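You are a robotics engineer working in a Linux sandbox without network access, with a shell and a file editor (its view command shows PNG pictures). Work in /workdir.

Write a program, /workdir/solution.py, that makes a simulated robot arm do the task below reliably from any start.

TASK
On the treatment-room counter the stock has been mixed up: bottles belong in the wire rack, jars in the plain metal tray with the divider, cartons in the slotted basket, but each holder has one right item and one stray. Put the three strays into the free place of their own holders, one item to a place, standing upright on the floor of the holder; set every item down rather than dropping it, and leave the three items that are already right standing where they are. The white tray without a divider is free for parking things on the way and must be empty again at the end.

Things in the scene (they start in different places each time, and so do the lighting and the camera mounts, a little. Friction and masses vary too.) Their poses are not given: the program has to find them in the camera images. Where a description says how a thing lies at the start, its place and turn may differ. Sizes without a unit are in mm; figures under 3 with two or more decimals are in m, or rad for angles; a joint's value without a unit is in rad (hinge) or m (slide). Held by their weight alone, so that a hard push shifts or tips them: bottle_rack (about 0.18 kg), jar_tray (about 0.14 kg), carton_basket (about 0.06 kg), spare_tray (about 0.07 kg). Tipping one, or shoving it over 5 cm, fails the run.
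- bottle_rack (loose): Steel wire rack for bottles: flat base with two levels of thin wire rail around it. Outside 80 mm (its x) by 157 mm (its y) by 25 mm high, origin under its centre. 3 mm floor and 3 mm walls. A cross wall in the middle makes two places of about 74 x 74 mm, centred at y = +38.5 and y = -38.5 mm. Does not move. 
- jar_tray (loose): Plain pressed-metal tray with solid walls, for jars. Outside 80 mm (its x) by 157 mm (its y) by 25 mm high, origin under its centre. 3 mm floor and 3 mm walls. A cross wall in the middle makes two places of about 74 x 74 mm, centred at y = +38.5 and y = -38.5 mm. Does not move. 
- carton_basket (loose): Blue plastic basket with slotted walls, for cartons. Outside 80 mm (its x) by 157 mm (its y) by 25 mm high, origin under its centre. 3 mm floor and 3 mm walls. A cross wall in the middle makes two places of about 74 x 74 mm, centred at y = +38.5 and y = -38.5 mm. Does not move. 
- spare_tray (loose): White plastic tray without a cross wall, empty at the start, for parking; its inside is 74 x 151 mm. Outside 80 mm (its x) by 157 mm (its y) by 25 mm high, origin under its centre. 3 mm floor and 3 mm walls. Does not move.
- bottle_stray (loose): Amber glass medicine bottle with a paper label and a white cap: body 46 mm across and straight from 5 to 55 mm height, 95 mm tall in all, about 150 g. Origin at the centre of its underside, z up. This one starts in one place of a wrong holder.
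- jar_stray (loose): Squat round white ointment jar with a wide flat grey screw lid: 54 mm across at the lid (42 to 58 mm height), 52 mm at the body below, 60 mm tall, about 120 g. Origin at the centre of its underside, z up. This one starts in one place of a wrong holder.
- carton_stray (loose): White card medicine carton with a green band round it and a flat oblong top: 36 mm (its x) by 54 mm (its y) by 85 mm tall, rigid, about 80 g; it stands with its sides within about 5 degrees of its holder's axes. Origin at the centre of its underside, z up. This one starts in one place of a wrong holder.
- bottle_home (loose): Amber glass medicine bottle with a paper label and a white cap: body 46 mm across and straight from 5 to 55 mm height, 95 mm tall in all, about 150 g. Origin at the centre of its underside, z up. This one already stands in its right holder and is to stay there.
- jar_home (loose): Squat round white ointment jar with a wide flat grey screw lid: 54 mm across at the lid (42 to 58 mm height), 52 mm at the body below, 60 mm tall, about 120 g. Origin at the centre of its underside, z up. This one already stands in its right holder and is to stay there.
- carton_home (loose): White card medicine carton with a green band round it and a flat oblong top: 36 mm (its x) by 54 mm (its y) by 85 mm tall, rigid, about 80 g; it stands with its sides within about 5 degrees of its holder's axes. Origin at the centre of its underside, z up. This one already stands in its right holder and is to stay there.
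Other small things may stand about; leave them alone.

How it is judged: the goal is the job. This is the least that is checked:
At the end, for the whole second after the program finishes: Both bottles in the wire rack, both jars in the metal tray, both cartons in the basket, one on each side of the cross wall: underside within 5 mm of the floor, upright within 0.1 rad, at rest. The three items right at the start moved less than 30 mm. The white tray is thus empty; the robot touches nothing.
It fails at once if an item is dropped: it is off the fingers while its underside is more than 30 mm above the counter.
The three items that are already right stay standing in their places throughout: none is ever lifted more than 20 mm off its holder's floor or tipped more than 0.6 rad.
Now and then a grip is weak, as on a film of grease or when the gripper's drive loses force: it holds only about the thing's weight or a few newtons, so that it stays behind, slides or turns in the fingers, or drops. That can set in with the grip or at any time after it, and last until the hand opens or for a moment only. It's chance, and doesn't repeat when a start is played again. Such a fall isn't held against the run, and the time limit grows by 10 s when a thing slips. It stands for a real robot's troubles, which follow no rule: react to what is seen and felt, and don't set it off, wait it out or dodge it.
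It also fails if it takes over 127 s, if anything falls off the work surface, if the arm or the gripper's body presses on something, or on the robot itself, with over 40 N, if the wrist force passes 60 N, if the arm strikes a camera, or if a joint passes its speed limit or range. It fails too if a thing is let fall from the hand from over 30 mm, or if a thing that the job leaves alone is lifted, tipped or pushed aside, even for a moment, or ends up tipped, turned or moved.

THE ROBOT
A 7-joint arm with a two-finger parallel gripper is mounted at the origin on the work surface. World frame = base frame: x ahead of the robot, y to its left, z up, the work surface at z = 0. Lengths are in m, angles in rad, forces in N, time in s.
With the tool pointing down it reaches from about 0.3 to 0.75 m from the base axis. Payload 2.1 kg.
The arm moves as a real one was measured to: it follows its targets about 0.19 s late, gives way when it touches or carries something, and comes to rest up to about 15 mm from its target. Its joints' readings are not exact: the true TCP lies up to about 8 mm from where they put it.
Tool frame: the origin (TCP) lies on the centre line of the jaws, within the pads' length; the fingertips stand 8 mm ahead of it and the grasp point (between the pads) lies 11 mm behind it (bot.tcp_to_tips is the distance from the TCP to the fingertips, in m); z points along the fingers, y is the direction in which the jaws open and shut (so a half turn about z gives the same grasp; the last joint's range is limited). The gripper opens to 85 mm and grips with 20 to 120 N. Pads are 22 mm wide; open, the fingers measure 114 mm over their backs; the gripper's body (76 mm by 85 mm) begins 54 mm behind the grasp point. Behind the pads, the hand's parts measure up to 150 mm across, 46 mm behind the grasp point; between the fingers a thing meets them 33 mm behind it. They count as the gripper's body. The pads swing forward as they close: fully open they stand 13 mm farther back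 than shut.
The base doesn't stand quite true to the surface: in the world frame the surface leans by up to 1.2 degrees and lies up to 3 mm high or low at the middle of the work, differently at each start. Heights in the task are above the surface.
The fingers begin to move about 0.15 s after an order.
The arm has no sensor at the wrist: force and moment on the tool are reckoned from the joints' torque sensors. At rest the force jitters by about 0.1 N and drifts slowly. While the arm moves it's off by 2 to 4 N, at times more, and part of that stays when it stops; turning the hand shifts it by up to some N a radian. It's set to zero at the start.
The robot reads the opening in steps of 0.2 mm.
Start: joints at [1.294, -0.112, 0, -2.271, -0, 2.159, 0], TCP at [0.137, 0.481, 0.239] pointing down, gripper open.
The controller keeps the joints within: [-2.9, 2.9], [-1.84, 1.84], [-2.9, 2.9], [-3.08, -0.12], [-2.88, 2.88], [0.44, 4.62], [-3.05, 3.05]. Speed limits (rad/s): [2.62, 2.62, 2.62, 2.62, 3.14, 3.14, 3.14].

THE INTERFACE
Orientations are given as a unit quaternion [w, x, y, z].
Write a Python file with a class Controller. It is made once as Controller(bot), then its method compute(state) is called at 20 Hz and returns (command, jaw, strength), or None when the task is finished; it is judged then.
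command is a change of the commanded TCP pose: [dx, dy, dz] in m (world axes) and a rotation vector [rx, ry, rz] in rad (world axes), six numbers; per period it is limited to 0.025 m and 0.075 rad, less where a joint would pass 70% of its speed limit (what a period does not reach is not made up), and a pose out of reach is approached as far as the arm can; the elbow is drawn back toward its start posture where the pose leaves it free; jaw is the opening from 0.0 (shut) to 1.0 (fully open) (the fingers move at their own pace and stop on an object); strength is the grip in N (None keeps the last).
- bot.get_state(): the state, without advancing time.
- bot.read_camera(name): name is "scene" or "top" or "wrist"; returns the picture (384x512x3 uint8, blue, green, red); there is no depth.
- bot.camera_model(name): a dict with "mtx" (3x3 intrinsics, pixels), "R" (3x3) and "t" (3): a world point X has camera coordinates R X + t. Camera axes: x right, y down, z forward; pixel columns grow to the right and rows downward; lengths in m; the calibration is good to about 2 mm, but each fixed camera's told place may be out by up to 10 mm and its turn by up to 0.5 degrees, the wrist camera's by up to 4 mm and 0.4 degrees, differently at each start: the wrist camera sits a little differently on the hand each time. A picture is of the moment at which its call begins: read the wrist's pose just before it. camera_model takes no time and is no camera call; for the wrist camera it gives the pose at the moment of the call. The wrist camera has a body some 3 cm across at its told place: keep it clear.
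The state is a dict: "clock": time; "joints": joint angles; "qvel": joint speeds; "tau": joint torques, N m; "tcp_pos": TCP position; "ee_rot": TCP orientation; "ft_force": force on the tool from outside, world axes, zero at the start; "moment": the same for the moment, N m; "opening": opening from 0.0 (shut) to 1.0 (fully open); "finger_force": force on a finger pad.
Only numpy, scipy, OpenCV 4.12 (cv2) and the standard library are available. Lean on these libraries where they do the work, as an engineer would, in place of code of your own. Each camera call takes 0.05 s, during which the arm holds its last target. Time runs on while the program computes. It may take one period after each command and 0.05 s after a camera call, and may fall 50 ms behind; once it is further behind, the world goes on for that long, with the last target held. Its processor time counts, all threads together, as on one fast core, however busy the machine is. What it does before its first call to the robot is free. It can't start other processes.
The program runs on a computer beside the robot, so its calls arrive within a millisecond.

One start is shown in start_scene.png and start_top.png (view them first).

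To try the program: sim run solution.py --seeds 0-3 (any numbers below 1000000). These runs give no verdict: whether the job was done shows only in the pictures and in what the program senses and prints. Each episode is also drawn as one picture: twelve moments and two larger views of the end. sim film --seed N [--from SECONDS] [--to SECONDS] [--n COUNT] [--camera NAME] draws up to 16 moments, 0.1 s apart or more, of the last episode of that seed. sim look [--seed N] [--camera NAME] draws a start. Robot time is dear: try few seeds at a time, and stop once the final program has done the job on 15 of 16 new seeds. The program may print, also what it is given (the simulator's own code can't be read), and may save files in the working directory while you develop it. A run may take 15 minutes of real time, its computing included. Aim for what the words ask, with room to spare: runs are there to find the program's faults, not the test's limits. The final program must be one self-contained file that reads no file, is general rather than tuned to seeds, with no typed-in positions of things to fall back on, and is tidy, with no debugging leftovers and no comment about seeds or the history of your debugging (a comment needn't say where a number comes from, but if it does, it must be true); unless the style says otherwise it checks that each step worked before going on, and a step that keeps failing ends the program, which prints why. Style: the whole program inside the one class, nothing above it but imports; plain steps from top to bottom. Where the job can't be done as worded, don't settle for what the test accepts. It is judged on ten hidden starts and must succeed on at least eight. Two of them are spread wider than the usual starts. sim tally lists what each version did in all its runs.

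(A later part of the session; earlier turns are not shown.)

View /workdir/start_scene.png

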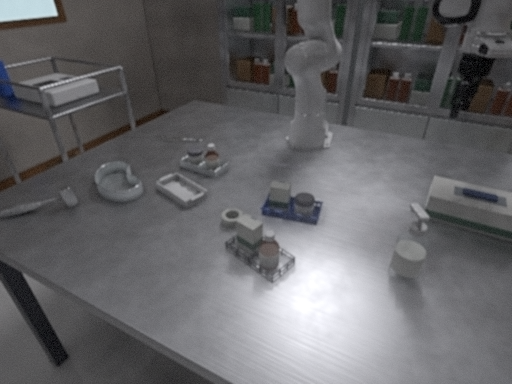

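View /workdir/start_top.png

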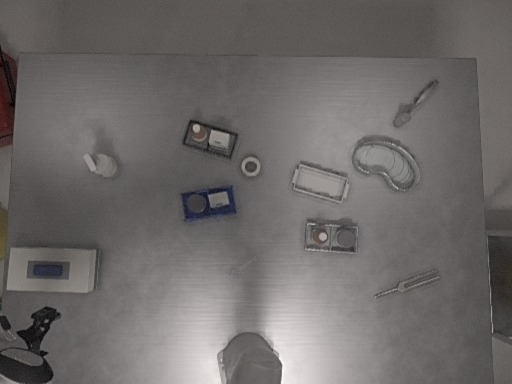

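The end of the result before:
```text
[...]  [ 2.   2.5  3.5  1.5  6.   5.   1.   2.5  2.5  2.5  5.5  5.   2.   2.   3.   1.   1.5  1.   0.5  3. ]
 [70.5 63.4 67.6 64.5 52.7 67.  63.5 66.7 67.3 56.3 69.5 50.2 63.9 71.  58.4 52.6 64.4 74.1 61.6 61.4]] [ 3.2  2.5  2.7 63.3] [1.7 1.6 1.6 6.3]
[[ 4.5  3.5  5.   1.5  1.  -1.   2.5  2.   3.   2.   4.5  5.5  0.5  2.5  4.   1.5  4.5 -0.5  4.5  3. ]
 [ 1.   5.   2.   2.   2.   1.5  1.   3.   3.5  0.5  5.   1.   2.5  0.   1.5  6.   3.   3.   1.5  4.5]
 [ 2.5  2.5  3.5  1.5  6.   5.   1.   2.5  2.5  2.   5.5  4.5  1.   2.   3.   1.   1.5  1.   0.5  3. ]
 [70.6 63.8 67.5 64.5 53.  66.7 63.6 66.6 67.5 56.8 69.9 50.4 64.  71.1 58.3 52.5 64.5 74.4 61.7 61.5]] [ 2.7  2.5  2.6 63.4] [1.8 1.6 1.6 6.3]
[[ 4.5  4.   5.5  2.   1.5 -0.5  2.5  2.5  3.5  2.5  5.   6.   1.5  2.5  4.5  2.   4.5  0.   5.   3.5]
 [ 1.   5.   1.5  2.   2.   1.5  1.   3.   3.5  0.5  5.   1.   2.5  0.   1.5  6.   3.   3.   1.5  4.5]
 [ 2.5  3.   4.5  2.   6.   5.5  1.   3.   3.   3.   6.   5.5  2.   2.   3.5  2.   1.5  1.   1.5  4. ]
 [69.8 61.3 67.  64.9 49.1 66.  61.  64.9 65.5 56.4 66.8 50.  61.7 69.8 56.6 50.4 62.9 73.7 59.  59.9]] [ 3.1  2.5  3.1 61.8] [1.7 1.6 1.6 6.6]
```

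```bash
cd /workdir; cat > solution.py <<'E'
import itertools

import cv2
import numpy as np
from scipy.spatial.transform import Rotation


class Controller:
    """Sorts the three strays into their own holders, parking one in the white tray.

    The top camera finds the holders roughly. The wrist camera measures holders and
    items by fitting their known outlines to the picture's edges. A pose is
    (x, y, z, yaw), with z the height of the counter there. The steps are generators
    that yield one command per period; job() lists them in order.
    """

    class Failed(Exception):
        """A step kept failing; the text says why."""

    PERIOD = 0.05
    FLOOR = 0.003
    RIM = 0.025
    PLACE_OFFSET = 0.0385
    HOVER = 0.17
    GRIP_FORCE = 50.0
    FULL_OPENING = 0.085
    # Per kind: height, width where it is gripped, TCP height above its underside, jaw gap.
    HEIGHT = {"bottle": 0.095, "jar": 0.060, "carton": 0.085}
    GRIP_WIDTH = {"bottle": 0.022, "jar": 0.054, "carton": 0.036}
    GRIP_HEIGHT = {"bottle": 0.085, "jar": 0.040, "carton": 0.064}
    GAP = {"bottle": 0.050, "jar": 0.078, "carton": 0.062}
    HOLDER_NAME = {"bottle": "wire rack", "jar": "metal tray", "carton": "basket", None: "white tray"}
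    # The plan of the counter that the top picture is resampled to.
    CELL = 0.003
    PLAN_ORIGIN = np.array([0.15, -0.54])
    PLAN_SHAPE = (240, 360)

    def __init__(self, bot):
        cv2.setNumThreads(1)
        self.bot = bot
        self.outlines = self.make_outlines()
        self.camera_shift = np.zeros(3)
        self.holders = []
        self.jaw = 1.0
        self.steps = self.job()

    def compute(self, state):
        self.state = state
        try:
            return next(self.steps, None)
        except self.Failed as reason:
            print(f"Stopped at {state['clock']:.1f} s: {reason}")
            return None

    # ------------------------------------------------------------------ the job

    def job(self):
        self.start_motion()
        self.calibrate_wrist_camera()
        candidates = self.find_holders_from_above()
        yield from self.survey(candidates)
        self.name_holders()
        while (move := self.next_move()) is not None:
            yield from self.transfer(*move)
        print(f"Done at {self.state['clock']:.1f} s: every item stands in its own holder.")

    def survey(self, candidates):
        """Look at the candidates with the wrist camera until four holders are confirmed."""
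        likely, reserve = sorted(candidates[:4], key=lambda pose: -pose[1]), candidates[4:]
        for pose in likely + reserve:
            holder = {"pose": pose, "kind": None, "items": {}, "blue": 0.0}
            heading = self.heading_for(pose)
            ahead = 0.015 * np.array([np.cos(heading), np.sin(heading), 0])
            yield from self.move(pose[:3] + ahead + [0, 0, self.HOVER], self.down(heading))
            if (yield from self.inspect(holder, reach=0.027)):
                self.holders.append(holder)
            if len(self.holders) == 4:
                return
        raise self.Failed(f"found only {len(self.holders)} of the four holders")

    def name_holders(self):
        """Each holder has one item of its own, the basket is blue and the white tray is empty."""
        def fits(holder, kind):
            kinds = [item["kind"] for item in holder["items"].values()]
            return not kinds if kind is None else len(kinds) == 2 and kind in kinds

        basket = max(self.holders, key=lambda holder: holder["blue"])
        others = [holder for holder in self.holders if holder is not basket]
        for kinds in itertools.permutations(["bottle", "jar", None]):
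            if fits(basket, "carton") and all(map(fits, others, kinds)):
                for holder, kind in zip([basket] + others, ("carton",) + kinds):
                    holder["kind"] = kind
                return
        seen = [[item["kind"] for item in holder["items"].values()] for holder in self.holders]
        raise self.Failed(f"the holders' contents don't match the task: {seen}")

    def next_move(self):
        """A stray whose own holder has room goes there; failing that, one is parked."""
        own = {holder["kind"]: holder for holder in self.holders}
        strays = [(holder, side, item["kind"]) for holder in self.holders
                  for side, item in holder["items"].items() if item["kind"] != holder["kind"]]
        for holder, side, kind in strays:
            for free in {1, -1} - set(own[kind]["items"]):
                return holder, side, own[kind], free
        if not strays:
            return None
        holder, side, _ = min(strays, key=lambda stray: self.HEIGHT[stray[2]])
        inner = min((1, -1), key=lambda s: abs(self.place_pose(own[None], s)[1]))
        return holder, side, own[None], inner

    def transfer(self, source, side, target, free):
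        item = source["items"][side]
        kind = item["kind"]
        heading = self.heading_for(item["pose"])
        yield from self.move(item["pose"][:3] + [0, 0, self.HOVER], self.down(heading))
        yield from self.inspect(source)
        item = source["items"][side]
        yield from self.pick(item)
        del source["items"][side]
        place = self.place_pose(target, free)
        yield from self.carry(kind, place)
        yield from self.set_down(kind, place)
        yield from self.inspect(target)
        if target["items"].get(free, {}).get("kind") != kind:
            raise self.Failed(f"the {kind} is not standing in the {self.HOLDER_NAME[target['kind']]}")

    def pick(self, item):
        kind, pose = item["kind"], item["pose"]
        turn = self.down(self.nearest_heading(pose))
        self.jaw = self.GAP[kind] / self.FULL_OPENING
        grip = pose[:3] + [0, 0, self.FLOOR + self.GRIP_HEIGHT[kind]]
        yield from self.move([*pose[:2], pose[2] + 0.125], turn, tolerance=0.003)
        yield from self.move(grip, turn, speed=0.15, tolerance=0.0015)
        self.jaw = 0.0
        yield from self.wait_for_fingers()
        self.wrist_view()
        if abs(self.gap() - self.GRIP_WIDTH[kind]) > 0.005:
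            raise self.Failed(f"no grip on the {kind}: {self.gap()}")
        yield from self.move(grip + [0, 0, 0.115], turn, speed=0.25)
        self.wrist_view()

    def carry(self, kind, place):
        height = self.FLOOR + self.GRIP_HEIGHT[kind] + 0.115
        yield from self.move(place[:3] + [0, 0, height], self.down(self.heading_for(place)), speed=0.3, tolerance=0.005)
        self.wrist_view()
        if abs(self.gap() - self.GRIP_WIDTH[kind]) > 0.005:
            self.top_view()
            raise self.Failed(f"lost the {kind}: {self.gap()}")

    def set_down(self, kind, place):
        seated = place[:3] + [0, 0, self.FLOOR + self.GRIP_HEIGHT[kind]]
        yield from self.move(seated + [0, 0, 0.035], self.turn, speed=0.2, tolerance=0.002)
        self.wrist_view()
        forces = []
        while True:
            forces.append(self.state["ft_force"][2])
            if len(forces) > 12 and np.mean(forces[-2:]) - np.median(forces) > 5:
                break
            if self.position[2] < seated[2] - 0.025:
                raise self.Failed("no floor")
            speed = 0.05 if self.position[2] > seated[2] + 0.01 else 0.02
            yield self.command(self.position - [0, 0, speed * self.PERIOD], self.turn)
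        print(kind, "contact", self.state["tcp_pos"] - seated, self.position - seated)
        yield self.command(np.r_[self.position[:2], self.state["tcp_pos"][2]], self.turn, correct=False)
        self.jaw = self.GAP[kind] / self.FULL_OPENING
        yield from self.wait_for_fingers()
        self.wrist_view()
        yield from self.move(place[:3] + [0, 0, self.HOVER], self.turn, speed=0.25)

    # ------------------------------------------------------------------ geometry

    def place_pose(self, holder, side):
        pose = holder["pose"]
        offset = side * self.PLACE_OFFSET
        return pose + [-np.sin(pose[3]) * offset, np.cos(pose[3]) * offset, 0, 0]

    @staticmethod
    def down(heading):
        """The tool pointing down with its x axis along the heading; the camera trails it."""
        return Rotation.from_euler("xz", [np.pi, heading])

    def heading(self):
        axis = self.turn.apply([1, 0, 0])
        return np.arctan2(axis[1], axis[0])

    def headings(self, pose):
        """The headings that put the jaws along the pose's x axis and suit the last joint."""
        bearing = np.arctan2(pose[1], pose[0])
        options = pose[3] + np.pi * (np.arange(-3, 3) + 0.5)
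        return [heading for heading in options if abs(heading - bearing) < 2.7 and abs(heading) < 3.0]

    def nearest_heading(self, pose):
        return min(self.headings(pose), key=lambda heading: abs(heading - self.heading()))

    def heading_for(self, pose):
        """The least turn, but at the sides of the work the camera stays on the inner side."""
        if abs(pose[1]) > 0.22:
            return max(self.headings(pose), key=lambda heading: np.sin(heading) * pose[1])
        return self.nearest_heading(pose)

    # ------------------------------------------------------------------ motion

    def start_motion(self):
        self.position = np.array(self.state["tcp_pos"])
        self.turn = Rotation.from_quat(self.state["ee_rot"], scalar_first=True)
        self.trail = [(self.position, self.turn)] * 8

    def command(self, position, turn, correct=True):
        """One period's step to the given pose, plus a slow correction of the arm's offset.

        The arm lags, so an offset along the direction of travel is left alone.
        """
        self.trail = self.trail[1:] + [(self.position, self.turn)]
        step = np.r_[position - self.position, (turn * self.turn.inv()).as_rotvec()]
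        self.position, self.turn = position, turn
        if correct:
            (first, first_turn), (due, due_turn) = self.trail[0], self.trail[-4]
            actual = Rotation.from_quat(self.state["ee_rot"], scalar_first=True)
            errors = (due - self.state["tcp_pos"], (due_turn * actual.inv()).as_rotvec())
            travels = (position - first, (turn * first_turn.inv()).as_rotvec())
            for k, (error, travel, still) in enumerate(zip(errors, travels, (0.002, 0.01))):
                error = error - travel * (travel @ error) / (travel @ travel + still ** 2)
                step[3 * k:3 * k + 3] += 0.12 * error
        return step, self.jaw, self.GRIP_FORCE

    def move(self, position, turn, speed=0.4, tolerance=None):
        """A smooth straight move; with a tolerance, wait until the arm has settled within it."""
        start, start_turn = self.position, self.turn
        way = np.asarray(position) - start
        twist = np.array([0, 0, self.heading_of(turn) - self.heading()])
        rest = (turn * (Rotation.from_rotvec(twist) * start_turn).inv()).as_rotvec()
        length, angle = np.linalg.norm(way), np.linalg.norm(twist) + np.linalg.norm(rest)
        duration = max(1.5 * length / speed, np.sqrt(6 * length / 0.8), 1.5 * angle / 1.4, np.sqrt(2 * angle))
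        count = int(duration / self.PERIOD) + 1
        for k in range(1, count + 1):
            share = (k / count) ** 2 * (3 - 2 * k / count)
            yield self.command(start + share * way,
                               Rotation.from_rotvec(share * rest) * Rotation.from_rotvec(share * twist) * start_turn)
        if tolerance:
            for k in range(40):
                if k > 3 and np.linalg.norm(self.state["tcp_pos"] - self.position) < tolerance and self.speed() < 0.01:
                    break
                yield self.command(self.position, self.turn)

    @staticmethod
    def heading_of(turn):
        axis = turn.apply([0, 1, 0])
        return np.arctan2(axis[0], -axis[1])

    def speed(self):
        last, self.last = getattr(self, "last", None), self.state
        if last is None or last is self.state:
            return 1.0
        dt = self.state["clock"] - last["clock"]
        return np.linalg.norm(self.state["tcp_pos"] - last["tcp_pos"]) / dt

    def gap(self):
        return self.state["opening"] * self.FULL_OPENING

    def wait_for_fingers(self):
        gaps = []
        while len(gaps) < 8 or (np.ptp(gaps[-3:]) > 0.0003 and len(gaps) < 50):
            yield self.command(self.position, self.turn, correct=False)
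            gaps.append(self.gap())

    # ------------------------------------------------------------------ top camera

    @staticmethod
    def project(camera, points):
        pixels = points @ (camera["mtx"] @ camera["R"]).T + camera["mtx"] @ camera["t"]
        return (pixels[..., :2] / pixels[..., 2:]).astype(np.float32)

    @staticmethod
    def edge_tensor(image, blur):
        """Products of the log-colour gradients: (across columns)^2, mixed, (across rows)^2."""
        log = cv2.GaussianBlur(np.log(np.float32(image) + 15), (0, 0), blur)
        du, dv = (cv2.Sobel(log, cv2.CV_32F, k, 1 - k, scale=1 / 8) for k in (1, 0))
        return cv2.merge([cv2.transform(part, np.full((1, 3), 1 / 3)) for part in (du * du, du * dv, dv * dv)])

    def plan_points(self):
        return self.PLAN_ORIGIN + self.CELL * np.moveaxis(np.indices(self.PLAN_SHAPE), 0, -1)

    def top_view(self):
        """The top picture, averaged against noise and resampled to a plan at rim height."""
        image = np.mean([self.bot.read_camera("top") for _ in range(3)], axis=0, dtype=np.float32)
        points = np.dstack([self.plan_points(), np.full(self.PLAN_SHAPE, self.RIM)])
        pixels = self.project(self.bot.camera_model("top"), points)
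        return np.maximum(cv2.remap(image, pixels, None, cv2.INTER_CUBIC, borderMode=cv2.BORDER_REPLICATE), 0)

    def find_holders_from_above(self):
        """Poses of rectangles of the holders' size, the likeliest first."""
        yy, xy, xx = cv2.split(cv2.GaussianBlur(self.edge_tensor(self.top_view(), 0.6), (0, 0), 0.7))
        strength = xx + yy + 0.028 ** 2
        best, yaws = np.zeros(self.PLAN_SHAPE), np.zeros(self.PLAN_SHAPE)
        u, v = (np.indices((61, 61)) - 30) * self.CELL
        for yaw in np.radians(np.arange(-90, 90, 4)):
            aligned = np.float32(((xx - yy) * np.cos(2 * yaw) + 2 * xy * np.sin(2 * yaw)) / strength)
            x, y = u * np.cos(yaw) + v * np.sin(yaw), v * np.cos(yaw) - u * np.sin(yaw)
            walls = []
            for sign, across, along, offset, half in ((1, x, y, 0.0385, 0.075), (-1, y, x, 0.077, 0.037)):
                for side in (1, -1):
                    kernel = np.clip(1 - abs(across - side * offset) / self.CELL, 0, 1) * (abs(along) < half)
                    walls.append(cv2.filter2D(aligned, -1, np.float32(sign * kernel / kernel.sum())))
            walls = np.maximum(walls, 0)
            score = (walls.mean(axis=0) + np.prod(walls + 0.02, axis=0) ** 0.25) / 2
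            yaws[score > best] = yaw
            best = np.maximum(best, score)

        points = self.plan_points()
        reach = np.linalg.norm(points, axis=2)
        best[(reach < 0.28) | (reach > 0.78)] = 0
        poses, scores = [], []
        for _ in range(6):
            cell = np.unravel_index(best.argmax(), best.shape)
            yaw = yaws[cell]
            poses.append(np.r_[points[cell], 0, yaw])
            scores.append(best[cell])
            local = abs((points - points[cell]) @ [[np.cos(yaw), -np.sin(yaw)], [np.sin(yaw), np.cos(yaw)]])
            best[(local[..., 0] < 0.075) & (local[..., 1] < 0.14)] = 0
        # The holders stand as a group, so a rectangle far from the rest is less likely one.
        centres = np.array(poses)[:, :2]
        distance = np.linalg.norm(centres - centres[:4].mean(axis=0), axis=1)
        return [poses[k] for k in np.argsort(1.5 * np.maximum(distance - 0.28, 0) - scores)]

    # ------------------------------------------------------------------ wrist camera

    @staticmethod
    def make_outlines():
        """Edge models. A row is a point, its tangent, the outward normal of the face that
        must be turned to the camera for it to show (zero: always), and its quarter."""
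        def line(start, end, quarter, normal=(0, 0, 0), step=0.004):
            start, way = np.array(start), np.subtract(end, start)
            count = int(np.linalg.norm(way) / step)
            return [[*(start + way * (k + 0.5) / count), *(way / np.linalg.norm(way)), *normal, quarter]
                    for k in range(count)]

        def oblong(x, y, z, step=0.004):
            corners = [(x, y, z), (-x, y, z), (-x, -y, z), (x, -y, z)]
            return [row for k in range(4) for row in line(corners[k - 1], corners[k], k, step=step)]

        def ring(radius, z, count, on_side=False):
            angles = (np.arange(count) + 0.5) * 2 * np.pi / count
            return [[radius * c, radius * s, z, -s, c, 0, c * on_side, s * on_side, 0, 4 * k // count]
                    for k, (c, s) in enumerate(zip(np.cos(angles), np.sin(angles)))]

        pads = [row for k, y in enumerate((0.043, -0.043)) for row in
                line((-0.007, y, -0.005), (0.008, y, -0.005), k, step=0.0012)
                + line((0.011, y, -0.009), (0.011, y, -0.035), k + 2, step=0.002)
                + line((-0.009, 1.02 * y, -0.005), (-0.009, 1.14 * y, -0.005), k, step=0.0005)]
        outlines = {
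            "pads": pads,
            "holder": oblong(0.040, 0.0785, 0.025) + oblong(0.037, 0.0755, 0.025),
            "basket": oblong(0.0425, 0.0785, 0.025) + oblong(0.037, 0.0755, 0.025),
            "bottle": ring(0.011, 0.095, 32) + ring(0.023, 0.054, 32),
            "jar": ring(0.0265, 0.058, 56) + ring(0.027, 0.042, 28, on_side=True),
            "carton": oblong(0.018, 0.027, 0.085, step=0.003),
        }
        return {name: np.array(rows) for name, rows in outlines.items()}

    def wrist_view(self):
        """A wrist picture with its camera model and its edges at two scales."""
        camera = dict(self.bot.camera_model("wrist"))
        image = self.bot.read_camera("wrist")
        camera["t"] = camera["t"] + self.camera_shift
        return {**camera, "image": image, "fine": self.edge_tensor(image, 0.5), "coarse": self.edge_tensor(image, 1.2)}

    def calibrate_wrist_camera(self):
        """Correct the camera's told place so that the open pads show where they really are."""
        view = self.wrist_view()
        turn = self.turn.as_matrix()
        in_tool = {**view, "R": view["R"] @ turn, "t": view["R"] @ self.position + view["t"]}
        shift, score = self.fit(in_tool, "pads", np.zeros(4), reach=0.006, rise=0.006)
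        if score > 0.35:
            self.camera_shift = in_tool["R"] @ shift[:3]
        print("shift", shift, score)

    @staticmethod
    def placed(points, poses):
        """The points of a model at each of the poses: (poses, points, 3)."""
        cos, sin = np.cos(poses[:, 3:]), np.sin(poses[:, 3:])
        x, y, z = points.T
        return np.dstack([cos * x - sin * y, sin * x + cos * y, np.broadcast_to(z, (len(poses), len(z)))]) + poses[:, None, :3]

    def match(self, view, edges, outline, poses):
        """How well the picture's edges follow the outline, on all its sides, at each pose."""
        middle = poses.mean(axis=0)[None]
        points = self.placed(outline[:, :3], middle)[0]
        normals = self.placed(outline[:, 6:9], middle * [0, 0, 0, 1])[0]
        shows = np.sum(normals * (-view["R"].T @ view["t"] - points), axis=1) >= 0
        outline, points = outline[shows], points[shows]
        ahead = self.placed(outline[:, :3] + 0.001 * outline[:, 3:6], middle)[0]
        tangent = self.project(view, ahead) - self.project(view, points)
        tu, tv = (tangent / np.linalg.norm(tangent, axis=1, keepdims=True)).T
        pixels = self.project(view, self.placed(outline[:, :3], poses))
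        uu, uv, vv = cv2.split(cv2.remap(edges, pixels, None, cv2.INTER_LINEAR))
        along = abs(uu * tu * tu + 2 * uv * tu * tv + vv * tv * tv)
        quality = (np.sqrt(abs(uu + vv - along)) - np.sqrt(along)) / (np.sqrt(uu + vv) + 0.03)
        quarters = np.float32(outline[:, 9:] == np.arange(4))
        quarters = quality @ (quarters / np.maximum(quarters.sum(axis=0), 1))
        return 0.35 * quality.mean(axis=1) + 0.35 * quarters.mean(axis=1) + 0.3 * quarters.min(axis=1)

    def fit(self, view, name, guess, reach, rise=0.0, swing=0.0):
        """The pose near the guess that fits the named outline best, and its score."""
        outline = self.outlines[name]
        spans = np.array([reach, reach, rise, swing])
        steps = np.array([0.002, 0.002, 0.006, 0.03])
        counts = np.round(spans / steps)
        pose = guess
        for level in range(8):
            poses = pose + steps * np.array(list(itertools.product(*(np.arange(-n, n + 1) for n in counts))))
            if level == 0:
                scores = self.match(view, view["coarse"], outline[::2], poses)
            else:
                scores = self.match(view, view["fine"], outline, poses)
            pose = poses[scores.argmax()]
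            steps, counts = steps * (0.4 if level == 0 else 0.7), np.minimum(2, np.ceil(spans / steps))
        return pose, scores.max()

    def colour(self, view, points, pose):
        """The median colour (blue, green, red) at a model's points."""
        pixels = self.project(view, self.placed(points, pose[None]))
        return np.median(cv2.remap(view["image"], pixels, None, cv2.INTER_LINEAR)[0], axis=0) + 1

    def inspect(self, holder, reach=0.008):
        """Once the arm is still, measure the holder below it and what stands in its places."""
        for k in range(30):
            if k > 4 and self.speed() < 0.012:
                break
            yield self.command(self.position, self.turn)
        return self.measure(self.wrist_view(), holder, reach)

    def measure(self, view, holder, reach):
        pose, score = self.fit(view, "holder", holder["pose"], reach, rise=0.012, swing=0.06)
        blue, _, red = self.colour(view, self.outlines["holder"][:, :3], pose)
        holder["blue"] = blue / red
        if holder["blue"] > 1.4:
            pose, score = self.fit(view, "basket", pose, 0.004, rise=0.012, swing=0.03)
        print("holder", np.round(pose, 4), round(score, 2), round(holder["blue"], 2))
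        if score < 0.3:
            return False
        holder["pose"], holder["items"] = pose, {}
        for side in (1, -1):
            floor = self.place_pose(holder, side) + [0, 0, self.FLOOR, 0]
            fits = {kind: self.fit(view, kind, floor, 0.016, swing=0.12 * (kind == "carton")) for kind in self.HEIGHT}
            kind = max(fits, key=lambda kind: fits[kind][1])
            found, score = fits[kind]
            print("    ", kind, {k: round(float(v[1]), 2) for k, v in fits.items()}, np.round((found - floor) * 1000, 1),
                  round(1000 * (self.fit(view, kind, found, 0.002, rise=0.006)[0][2] - floor[2]), 1))
            if score > 0.3:
                holder["items"][side] = {"kind": kind, "pose": found - [0, 0, self.FLOOR, 0]}
        return True
E
cat > off.py <<'E'
import pickle,glob,cv2,numpy as np,time
from scipy.spatial.transform import Rotation
from solution import Controller
class B:
    def camera_model(s,n): return s.cam
    def read_camera(s,n): return s.im
for f in sorted(glob.glob('data/p2_*')):
    pics,log,out=pickle.load(open(f,'rb')); b=B(); c=Controller(b)
    W=[p for p in pics if p[0]=='wrist']
    _,c.state,b.cam,b.im=W[0]; c.start_motion(); c.calibrate_wrist_camera()
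    for (x,y,a,sc),(n,st,b.cam,b.im) in zip(sorted(out[:4],key=lambda o:-o[1]),W[1:]):
        t=time.process_time(); c.measure(c.wrist_view(),{'pose':np.array([x,y,0,a])},0.027); print(round(time.process_time()-t,2))
E
OMP_NUM_THREADS=1 python3 off.py
```

```text
shift [ 0.0009096   0.00471768 -0.001224    0.        ] 0.6818782
holder [0.6883 0.0817 0.006  0.25  ] 0.74 0.99
     jar {'bottle': 0.2, 'jar': 0.48, 'carton': 0.29} [-3.4 -3.4  0.   0. ] -4.1
     bottle {'bottle': 0.6, 'jar': 0.34, 'carton': 0.31} [-2.7 -0.2  0.   0. ] -3.0
0.34
holder [ 0.49    0.0666  0.0039 -0.0965] 0.34 1.63
     carton {'bottle': 0.2, 'jar': 0.3, 'carton': 0.57} [ -2.2  -3.5   0.  -39.6] -0.1
     jar {'bottle': 0.16, 'jar': 0.47, 'carton': 0.23} [ 0.4 -4.8  0.   0. ] -12.4
0.27
holder [ 0.7101 -0.1457 -0.0047  0.3505] 0.64 0.96
     carton {'bottle': 0.09, 'jar': 0.13, 'carton': 0.19} [10.3 -8.8  0.   0.4] 7.1
     carton {'bottle': 0.1, 'jar': 0.16, 'carton': 0.21} [ 3.8 12.8  0.  12.5] 12.5
0.23
holder [ 0.5098 -0.2604  0.0068 -0.2944] 0.37 1.01
     carton {'bottle': 0.16, 'jar': 0.24, 'carton': 0.53} [ -2.2 -10.7   0.   52.4] 3.0
     bottle {'bottle': 0.53, 'jar': 0.35, 'carton': 0.31} [-0.8 -5.2  0.   0. ] -10.3
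0.24
shift [ 0.00153961 -0.00093066 -0.00155405  0.        ] 0.8329271
holder [ 0.4436  0.1583  0.0074 -0.1505] 0.59 1.0
     carton {'bottle': 0.19, 'jar': 0.25, 'carton': 0.57} [ 9.9  2.3  0.  -3.6] 4.5
     bottle {'bottle': 0.52, 'jar': 0.42, 'carton': 0.31} [5.  3.6 0.  0. ] -3.2
0.23
holder [0.5794 0.144  0.0095 0.2359] 0.54 1.0
     bottle {'bottle': 0.56, 'jar': 0.36, 'carton': 0.43} [-4.6  5.4  0.   0. ] -9.8
     jar {'bottle': 0.24, 'jar': 0.47, 'carton': 0.18} [ 4.1 11.5  0.   0. ] 1.3
0.24
holder [ 0.5195 -0.1438  0.0049 -0.3361] 0.51 1.8
     carton {'bottle': 0.2, 'jar': 0.25, 'carton': 0.57} [  2.3   4.1   0.  -50.9] -7.8
     jar {'bottle': 0.14, 'jar': 0.62, 'carton': 0.32} [1.6 3.  0.  0. ] -1.8
0.29
holder [ 0.6885 -0.1808 -0.0074 -0.0045] 0.63 0.97
     carton {'bottle': 0.13, 'jar': 0.17, 'carton': 0.17} [ -0.1 -10.7   0.   23.1] 13.3
     carton {'bottle': 0.11, 'jar': 0.17, 'carton': 0.18} [ -7.4   1.9   0.  -25.8] 0.0
0.23
shift [ 0.00167594 -0.00018028 -0.00147617  0.        ] 0.75055146
holder [ 0.6079  0.2044  0.003  -0.0725] 0.64 0.99
     carton {'bottle': 0.15, 'jar': 0.26, 'carton': 0.8} [2.3 1.5 0.  5. ] 1.1
     bottle {'bottle': 0.46, 'jar': 0.39, 'carton': 0.28} [-3.8  2.   0.   0. ] 0.6
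0.22
holder [0.456  0.2143 0.0056 0.2429] 0.69 0.96
     carton {'bottle': 0.13, 'jar': 0.25, 'carton': 0.29} [-1.8  0.5  0.  20.1] 7.2
     carton {'bottle': 0.14, 'jar': 0.23, 'carton': 0.29} [ -5.4  13.5   0.  -12.4] 1.4
0.29
holder [ 0.6451 -0.0664  0.0064  0.2636] 0.63 0.99
     bottle {'bottle': 0.46, 'jar': 0.32, 'carton': 0.29} [-0.8  4.6  0.   0. ] -2.2
     carton {'bottle': 0.13, 'jar': 0.3, 'carton': 0.36} [-13.7   1.2   0.  -16.8] -2.0
0.23
holder [ 0.4809 -0.0965  0.009  -0.1008] 0.57 1.53
     jar {'bottle': 0.22, 'jar': 0.53, 'carton': 0.23} [-3.  4.  0.  0.] -5.9
     carton {'bottle': 0.2, 'jar': 0.27, 'carton': 0.77} [-0.4 -1.1  0.  -6.3] 0.9
0.26
```

```bash
cd /workdir; python3 - <<'E'
s=open('solution.py').read()
a=s.index('    def fit(self'); b=s.index('    def colour(self')
s=s[:a]+'''    def fit(self, view, name, guess, reach, rise=0.0, swing=0.0):
        """The pose near the guess that fits the named outline best, and its score."""
        def lattice(centre, steps, counts):
            return centre + steps * (np.indices(2 * counts + 1).reshape(4, -1).T - counts)

        outline = self.outlines[name]
        spans = np.array([reach, reach, rise, swing])
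        steps = np.array([0.002, 0.002, 0.006, 0.03])
        poses = lattice(guess, steps, np.round(spans / steps).astype(int))
        scores = self.match(view, view["coarse"], outline[::2], poses)
        poses = poses[np.argsort(-scores)[:24]]
        for scale in 0.4 * 0.7 ** np.arange(7):
            poses = np.vstack([lattice(pose, scale * steps, (spans > 0).astype(int)) for pose in poses])
            scores = self.match(view, view["fine"], outline, poses)
            poses = poses[np.argsort(-scores)[:4]]
        return poses[0], scores.max()

'''+s[b:]
s=s.replace("(np.sqrt(uu + vv) + 0.03)","(np.sqrt(uu + vv) + self.G0)").replace("    PERIOD = 0.05","    G0 = 0.03\n    PERIOD = 0.05")
s=s.replace("ring(0.027, 0.042, 28, on_side=True),","ring(0.027, 0.042, 28, on_side=True),")
open('solution.py','w').write(s)
E
cat > off.py <<'E'
import pickle,glob,cv2,numpy as np,time,sys
from solution import Controller
class B:
    def camera_model(s,n): return s.cam
    def read_camera(s,n): return s.im
Controller.G0=float(sys.argv[1]); rows=[]
for f in sorted(glob.glob('data/p2_*')):
    pics,log,out=pickle.load(open(f,'rb')); b=B(); c=Controller(b)
    W=[p for p in pics if p[0]=='wrist']; row=[]
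    _,c.state,b.cam,b.im=W[0]; c.start_motion(); c.calibrate_wrist_camera()
    for (x,y,a,sc),(n,st,b.cam,b.im) in zip(sorted(out[:4],key=lambda o:-o[1]),W[1:]):
        t=time.process_time(); h={'pose':np.array([x,y,0,a])}; v=c.wrist_view(); c.measure(v,h,0.027); #print(round(time.process_time()-t,2))
        big=cv2.resize(b.im,None,fx=3,fy=3,interpolation=cv2.INTER_CUBIC)
        for nm,p,col in [('basket' if h['blue']>1.4 else 'holder',h['pose'],(0,255,0))]+[(i['kind'],i['pose']+[0,0,.003,0],(0,0,255)) for i in h.get('items',{}).values()]:
            for q in c.project(v,c.placed(c.outlines[nm][:,:3],p[None]))[0]: cv2.circle(big,tuple(int(round(v)) for v in q*3+1),1,col,-1)
        u=int(c.project(v,h['pose'][:3])[0]*3); row.append(big[:740,u-200:u+200])
    rows.append(np.hstack(row))
cv2.imwrite('v1.png',np.vstack(rows))
E
for g in 0.012 0.07 0.03; do echo G $g; OMP_NUM_THREADS=1 python3 off.py $g; done
```

View /workdir/v1.png

```text
G 0.012
shift [ 0.00085788  0.0046824  -0.001224    0.        ] 0.7480865
holder [0.6883 0.0818 0.006  0.2507] 0.84 0.99
     jar {'bottle': 0.29, 'jar': 0.56, 'carton': 0.32} [-2.3 -4.4  0.   0. ] -4.4
     bottle {'bottle': 0.69, 'jar': 0.44, 'carton': 0.42} [-2.6  0.   0.   0. ] 0.4
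holder [ 0.4835  0.0707  0.0261 -0.0868] 0.51 1.62
     carton {'bottle': 0.18, 'jar': 0.23, 'carton': 0.67} [  0.8 -17.5   0.  -45.1] -0.6
     jar {'bottle': 0.38, 'jar': 0.44, 'carton': 0.42} [  7.2 -11.1   0.    0. ] -13.3
holder [ 0.7101 -0.1455 -0.0051  0.3511] 0.76 0.96
     carton {'bottle': 0.15, 'jar': 0.21, 'carton': 0.27} [ 12.8 -16.    0.   20.4] 0.2
     carton {'bottle': 0.16, 'jar': 0.24, 'carton': 0.25} [ 4.2 11.6  0.  31.6] 8.5
holder [ 0.5101 -0.2615  0.0158 -0.3143] 0.46 1.01
     carton {'bottle': 0.21, 'jar': 0.28, 'carton': 0.57} [ -4.7 -10.7   0.   81.3] -5.7
     bottle {'bottle': 0.45, 'jar': 0.42, 'carton': 0.45} [ 1.2 -2.2  0.   0. ] -13.3
shift [ 0.00146174 -0.00093066 -0.0012114   0.        ] 0.86302567
holder [ 0.4445  0.1598  0.0121 -0.1499] 0.67 1.0
     carton {'bottle': 0.23, 'jar': 0.31, 'carton': 0.67} [  8.9   1.1   0.  -10.7] 0.0
     bottle {'bottle': 0.52, 'jar': 0.46, 'carton': 0.38} [4.2 3.7 0.  0. ] -7.6
holder [0.5798 0.1475 0.005  0.2365] 0.75 1.01
     bottle {'bottle': 0.68, 'jar': 0.41, 'carton': 0.49} [-5.   1.6  0.   0. ] -7.0
     jar {'bottle': 0.28, 'jar': 0.55, 'carton': 0.3} [4.5 6.  0.  0. ] 5.8
holder [ 0.5197 -0.1436  0.005  -0.3347] 0.58 1.69
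     carton {'bottle': 0.26, 'jar': 0.3, 'carton': 0.67} [  2.3   4.    0.  -47.2] -9.3
     jar {'bottle': 0.19, 'jar': 0.7, 'carton': 0.37} [1.3 3.  0.  0. ] -3.2
holder [ 0.6884 -0.1808 -0.0066 -0.0049] 0.76 0.98
     jar {'bottle': 0.18, 'jar': 0.24, 'carton': 0.22} [  0.9 -13.5   0.    0. ] -11.3
     carton {'bottle': 0.15, 'jar': 0.25, 'carton': 0.28} [  5.8   3.6   0.  -21.8] 2.7
shift [ 0.00195418 -0.00017522 -0.00092383  0.        ] 0.8108561
holder [ 0.6088  0.2084  0.0122 -0.0849] 0.69 0.99
     carton {'bottle': 0.22, 'jar': 0.3, 'carton': 0.82} [ 0.7 -3.1  0.  23.5] -8.5
     bottle {'bottle': 0.47, 'jar': 0.44, 'carton': 0.36} [-4.6  1.8  0.   0. ] -7.4
holder [0.4559 0.2144 0.0055 0.2443] 0.8 0.96
     carton {'bottle': 0.19, 'jar': 0.3, 'carton': 0.38} [-0.6 -4.5  0.  -9.8] 5.1
     carton {'bottle': 0.18, 'jar': 0.26, 'carton': 0.33} [ -5.2  13.7   0.  -16.8] 0.6
holder [ 0.6453 -0.0667  0.007   0.2646] 0.71 0.99
     bottle {'bottle': 0.52, 'jar': 0.41, 'carton': 0.36} [-0.8  4.5  0.   0. ] -2.3
     jar {'bottle': 0.2, 'jar': 0.47, 'carton': 0.39} [-3.3 -1.9  0.   0. ] -13.3
holder [ 0.4807 -0.097   0.0101 -0.1006] 0.65 1.69
     jar {'bottle': 0.28, 'jar': 0.65, 'carton': 0.28} [-5.2  1.6  0.   0. ] 0.0
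     carton {'bottle': 0.26, 'jar': 0.36, 'carton': 0.84} [-0.3 -0.7  0.  -8.8] -1.7
G 0.07
shift [ 0.00107234  0.00466006 -0.00155899  0.        ] 0.58557546
holder [0.6883 0.0816 0.0059 0.2512] 0.6 0.99
     jar {'bottle': 0.14, 'jar': 0.37, 'carton': 0.25} [-3.6 -3.5  0.   0. ] 3.6
     bottle {'bottle': 0.47, 'jar': 0.26, 'carton': 0.29} [-2.7 -0.3  0.   0. ] -2.9
holder [ 0.4899  0.0664  0.0034 -0.0962] 0.26 1.69
holder [ 0.7102 -0.1456 -0.005   0.3493] 0.48 0.97
     carton {'bottle': 0.07, 'jar': 0.09, 'carton': 0.16} [15.4 -7.   0.   9.1] 0.0
     carton {'bottle': 0.08, 'jar': 0.12, 'carton': 0.2} [11.7  3.2  0.  10.8] 0.7
holder [ 0.5105 -0.2705  0.004  -0.3106] 0.31 1.01
     carton {'bottle': 0.15, 'jar': 0.18, 'carton': 0.35} [-0.4  1.2  0.  55.4] -7.8
     bottle {'bottle': 0.45, 'jar': 0.28, 'carton': 0.34} [-0.6  3.9  0.   0. ] -7.5
shift [ 0.00179414 -0.00103406 -0.00119381  0.        ] 0.77318573
holder [ 0.4441  0.1592  0.0022 -0.1485] 0.5 1.0
     carton {'bottle': 0.14, 'jar': 0.2, 'carton': 0.55} [ 2.6  0.8  0.  72.2] 0.0
     bottle {'bottle': 0.43, 'jar': 0.34, 'carton': 0.26} [4.3 0.8 0.  0. ] 2.5
holder [0.5795 0.148  0.0049 0.2342] 0.54 1.0
     bottle {'bottle': 0.5, 'jar': 0.27, 'carton': 0.32} [-5.   1.4  0.   0. ] -4.6
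     jar {'bottle': 0.11, 'jar': 0.33, 'carton': 0.18} [2.7 5.2 0.  0. ] 7.3
holder [ 0.5196 -0.1442  0.0044 -0.3349] 0.41 1.77
     carton {'bottle': 0.15, 'jar': 0.19, 'carton': 0.48} [  2.4   4.5   0.  -50.6] -5.8
     jar {'bottle': 0.11, 'jar': 0.52, 'carton': 0.25} [1.4 2.9 0.  0. ] 0.5
holder [ 0.6886 -0.1811 -0.0071 -0.0049] 0.47 0.97
     carton {'bottle': 0.09, 'jar': 0.1, 'carton': 0.18} [ -7.  -10.5   0.   -8.1] 2.7
     carton {'bottle': 0.07, 'jar': 0.11, 'carton': 0.17} [  5.  -10.9   0.  -21.3] 0.3
shift [ 0.00179166 -0.00029404 -0.00134501  0.        ] 0.670169
holder [ 0.6078  0.2044  0.0029 -0.0733] 0.56 0.97
     carton {'bottle': 0.13, 'jar': 0.21, 'carton': 0.69} [ 2.4  1.7  0.  14.2] 0.6
     bottle {'bottle': 0.37, 'jar': 0.31, 'carton': 0.22} [-3.7  2.   0.   0. ] 0.2
holder [0.4557 0.2143 0.0082 0.2443] 0.57 0.96
     carton {'bottle': 0.11, 'jar': 0.18, 'carton': 0.24} [-0.8 -5.   0.  -0.8] 2.3
     carton {'bottle': 0.1, 'jar': 0.18, 'carton': 0.23} [-5.8 14.2  0.  -8.2] 3.0
holder [ 0.6453 -0.0665  0.0064  0.2639] 0.51 0.99
     bottle {'bottle': 0.37, 'jar': 0.26, 'carton': 0.27} [-0.8  4.6  0.   0. ] 1.4
     carton {'bottle': 0.1, 'jar': 0.26, 'carton': 0.3} [-13.6   1.2   0.  -18.5] 10.3
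holder [ 0.4759 -0.0954  0.0141 -0.1032] 0.4 1.23
     jar {'bottle': 0.16, 'jar': 0.46, 'carton': 0.19} [-0.4 -0.6  0.   0. ] 2.2
     carton {'bottle': 0.18, 'jar': 0.22, 'carton': 0.66} [ 4.1 -2.9  0.  14.5] 0.0
G 0.03
shift [ 0.00094968  0.0046824  -0.001224    0.        ] 0.6822404
holder [0.6883 0.0818 0.006  0.252 ] 0.74 0.99
     jar {'bottle': 0.2, 'jar': 0.48, 'carton': 0.3} [-3.5 -3.4  0.   0. ] -5.1
     bottle {'bottle': 0.6, 'jar': 0.36, 'carton': 0.35} [-2.8 -0.3  0.   0. ] -2.8
holder [ 0.4899  0.0665  0.0039 -0.0986] 0.34 1.63
     carton {'bottle': 0.2, 'jar': 0.3, 'carton': 0.57} [ -2.2  -3.4   0.  -38.7] 0.0
     jar {'bottle': 0.16, 'jar': 0.47, 'carton': 0.24} [ 0.8 -4.6  0.   0. ] -13.1
holder [ 0.7101 -0.1456 -0.005   0.3505] 0.64 0.96
     carton {'bottle': 0.1, 'jar': 0.14, 'carton': 0.2} [ 12.9 -15.9   0.   14.5] 6.7
     carton {'bottle': 0.11, 'jar': 0.17, 'carton': 0.23} [11.5  3.2  0.  11.7] 0.7
holder [ 0.5103 -0.2716  0.0011 -0.3058] 0.39 1.01
     carton {'bottle': 0.2, 'jar': 0.26, 'carton': 0.58} [-0.7  3.5  0.  40.2] -6.0
     bottle {'bottle': 0.63, 'jar': 0.38, 'carton': 0.39} [-0.2  4.5  0.   0. ] -4.7
shift [ 0.00151726 -0.0009256  -0.00173057  0.        ] 0.83384883
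holder [ 0.4436  0.1583  0.0074 -0.1507] 0.59 1.0
     carton {'bottle': 0.19, 'jar': 0.28, 'carton': 0.58} [ 3.2  1.7  0.  80.9] -6.0
     bottle {'bottle': 0.52, 'jar': 0.43, 'carton': 0.32} [5.  3.6 0.  0. ] -3.3
holder [0.5797 0.1477 0.0047 0.2355] 0.66 1.0
     bottle {'bottle': 0.61, 'jar': 0.36, 'carton': 0.42} [-5.   1.5  0.   0. ] -5.2
     jar {'bottle': 0.19, 'jar': 0.45, 'carton': 0.24} [2.7 5.5 0.  0. ] 6.0
holder [ 0.5195 -0.1437  0.0047 -0.3367] 0.51 1.77
     carton {'bottle': 0.2, 'jar': 0.25, 'carton': 0.57} [  2.6   4.    0.  -51.9] -7.0
     jar {'bottle': 0.14, 'jar': 0.63, 'carton': 0.32} [1.6 2.9 0.  0. ] -1.7
holder [ 0.6884 -0.1808 -0.0076 -0.0055] 0.63 0.97
     carton {'bottle': 0.13, 'jar': 0.17, 'carton': 0.19} [ -6.8 -10.8   0.  -10.4] 3.8
     carton {'bottle': 0.11, 'jar': 0.18, 'carton': 0.22} [ -1.2   1.8   0.  -27.1] 11.8
shift [ 0.00192612 -0.00017522 -0.00094164  0.        ] 0.75705206
holder [ 0.6079  0.2046  0.0034 -0.0724] 0.64 0.97
     carton {'bottle': 0.18, 'jar': 0.27, 'carton': 0.8} [2.3 1.6 0.  6. ] 0.9
     bottle {'bottle': 0.46, 'jar': 0.39, 'carton': 0.29} [-3.8  2.   0.   0. ] 0.4
holder [0.4559 0.2145 0.0062 0.2443] 0.69 0.96
     carton {'bottle': 0.15, 'jar': 0.25, 'carton': 0.32} [-0.7 -4.6  0.  -6.1] 4.8
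     carton {'bottle': 0.14, 'jar': 0.23, 'carton': 0.29} [ -5.3  13.5   0.  -13. ] 1.5
holder [ 0.6453 -0.0667  0.007   0.265 ] 0.63 0.98
     bottle {'bottle': 0.46, 'jar': 0.34, 'carton': 0.33} [-0.8  4.5  0.   0. ] -2.0
     jar {'bottle': 0.15, 'jar': 0.38, 'carton': 0.36} [-3.4 -1.9  0.   0. ] -12.5
holder [ 0.4808 -0.0968  0.0096 -0.0988] 0.57 1.7
     jar {'bottle': 0.21, 'jar': 0.56, 'carton': 0.23} [-5.2  1.5  0.   0. ] 7.1
     carton {'bottle': 0.21, 'jar': 0.3, 'carton': 0.77} [-0.5 -0.9  0.  -9. ] 1.2
```

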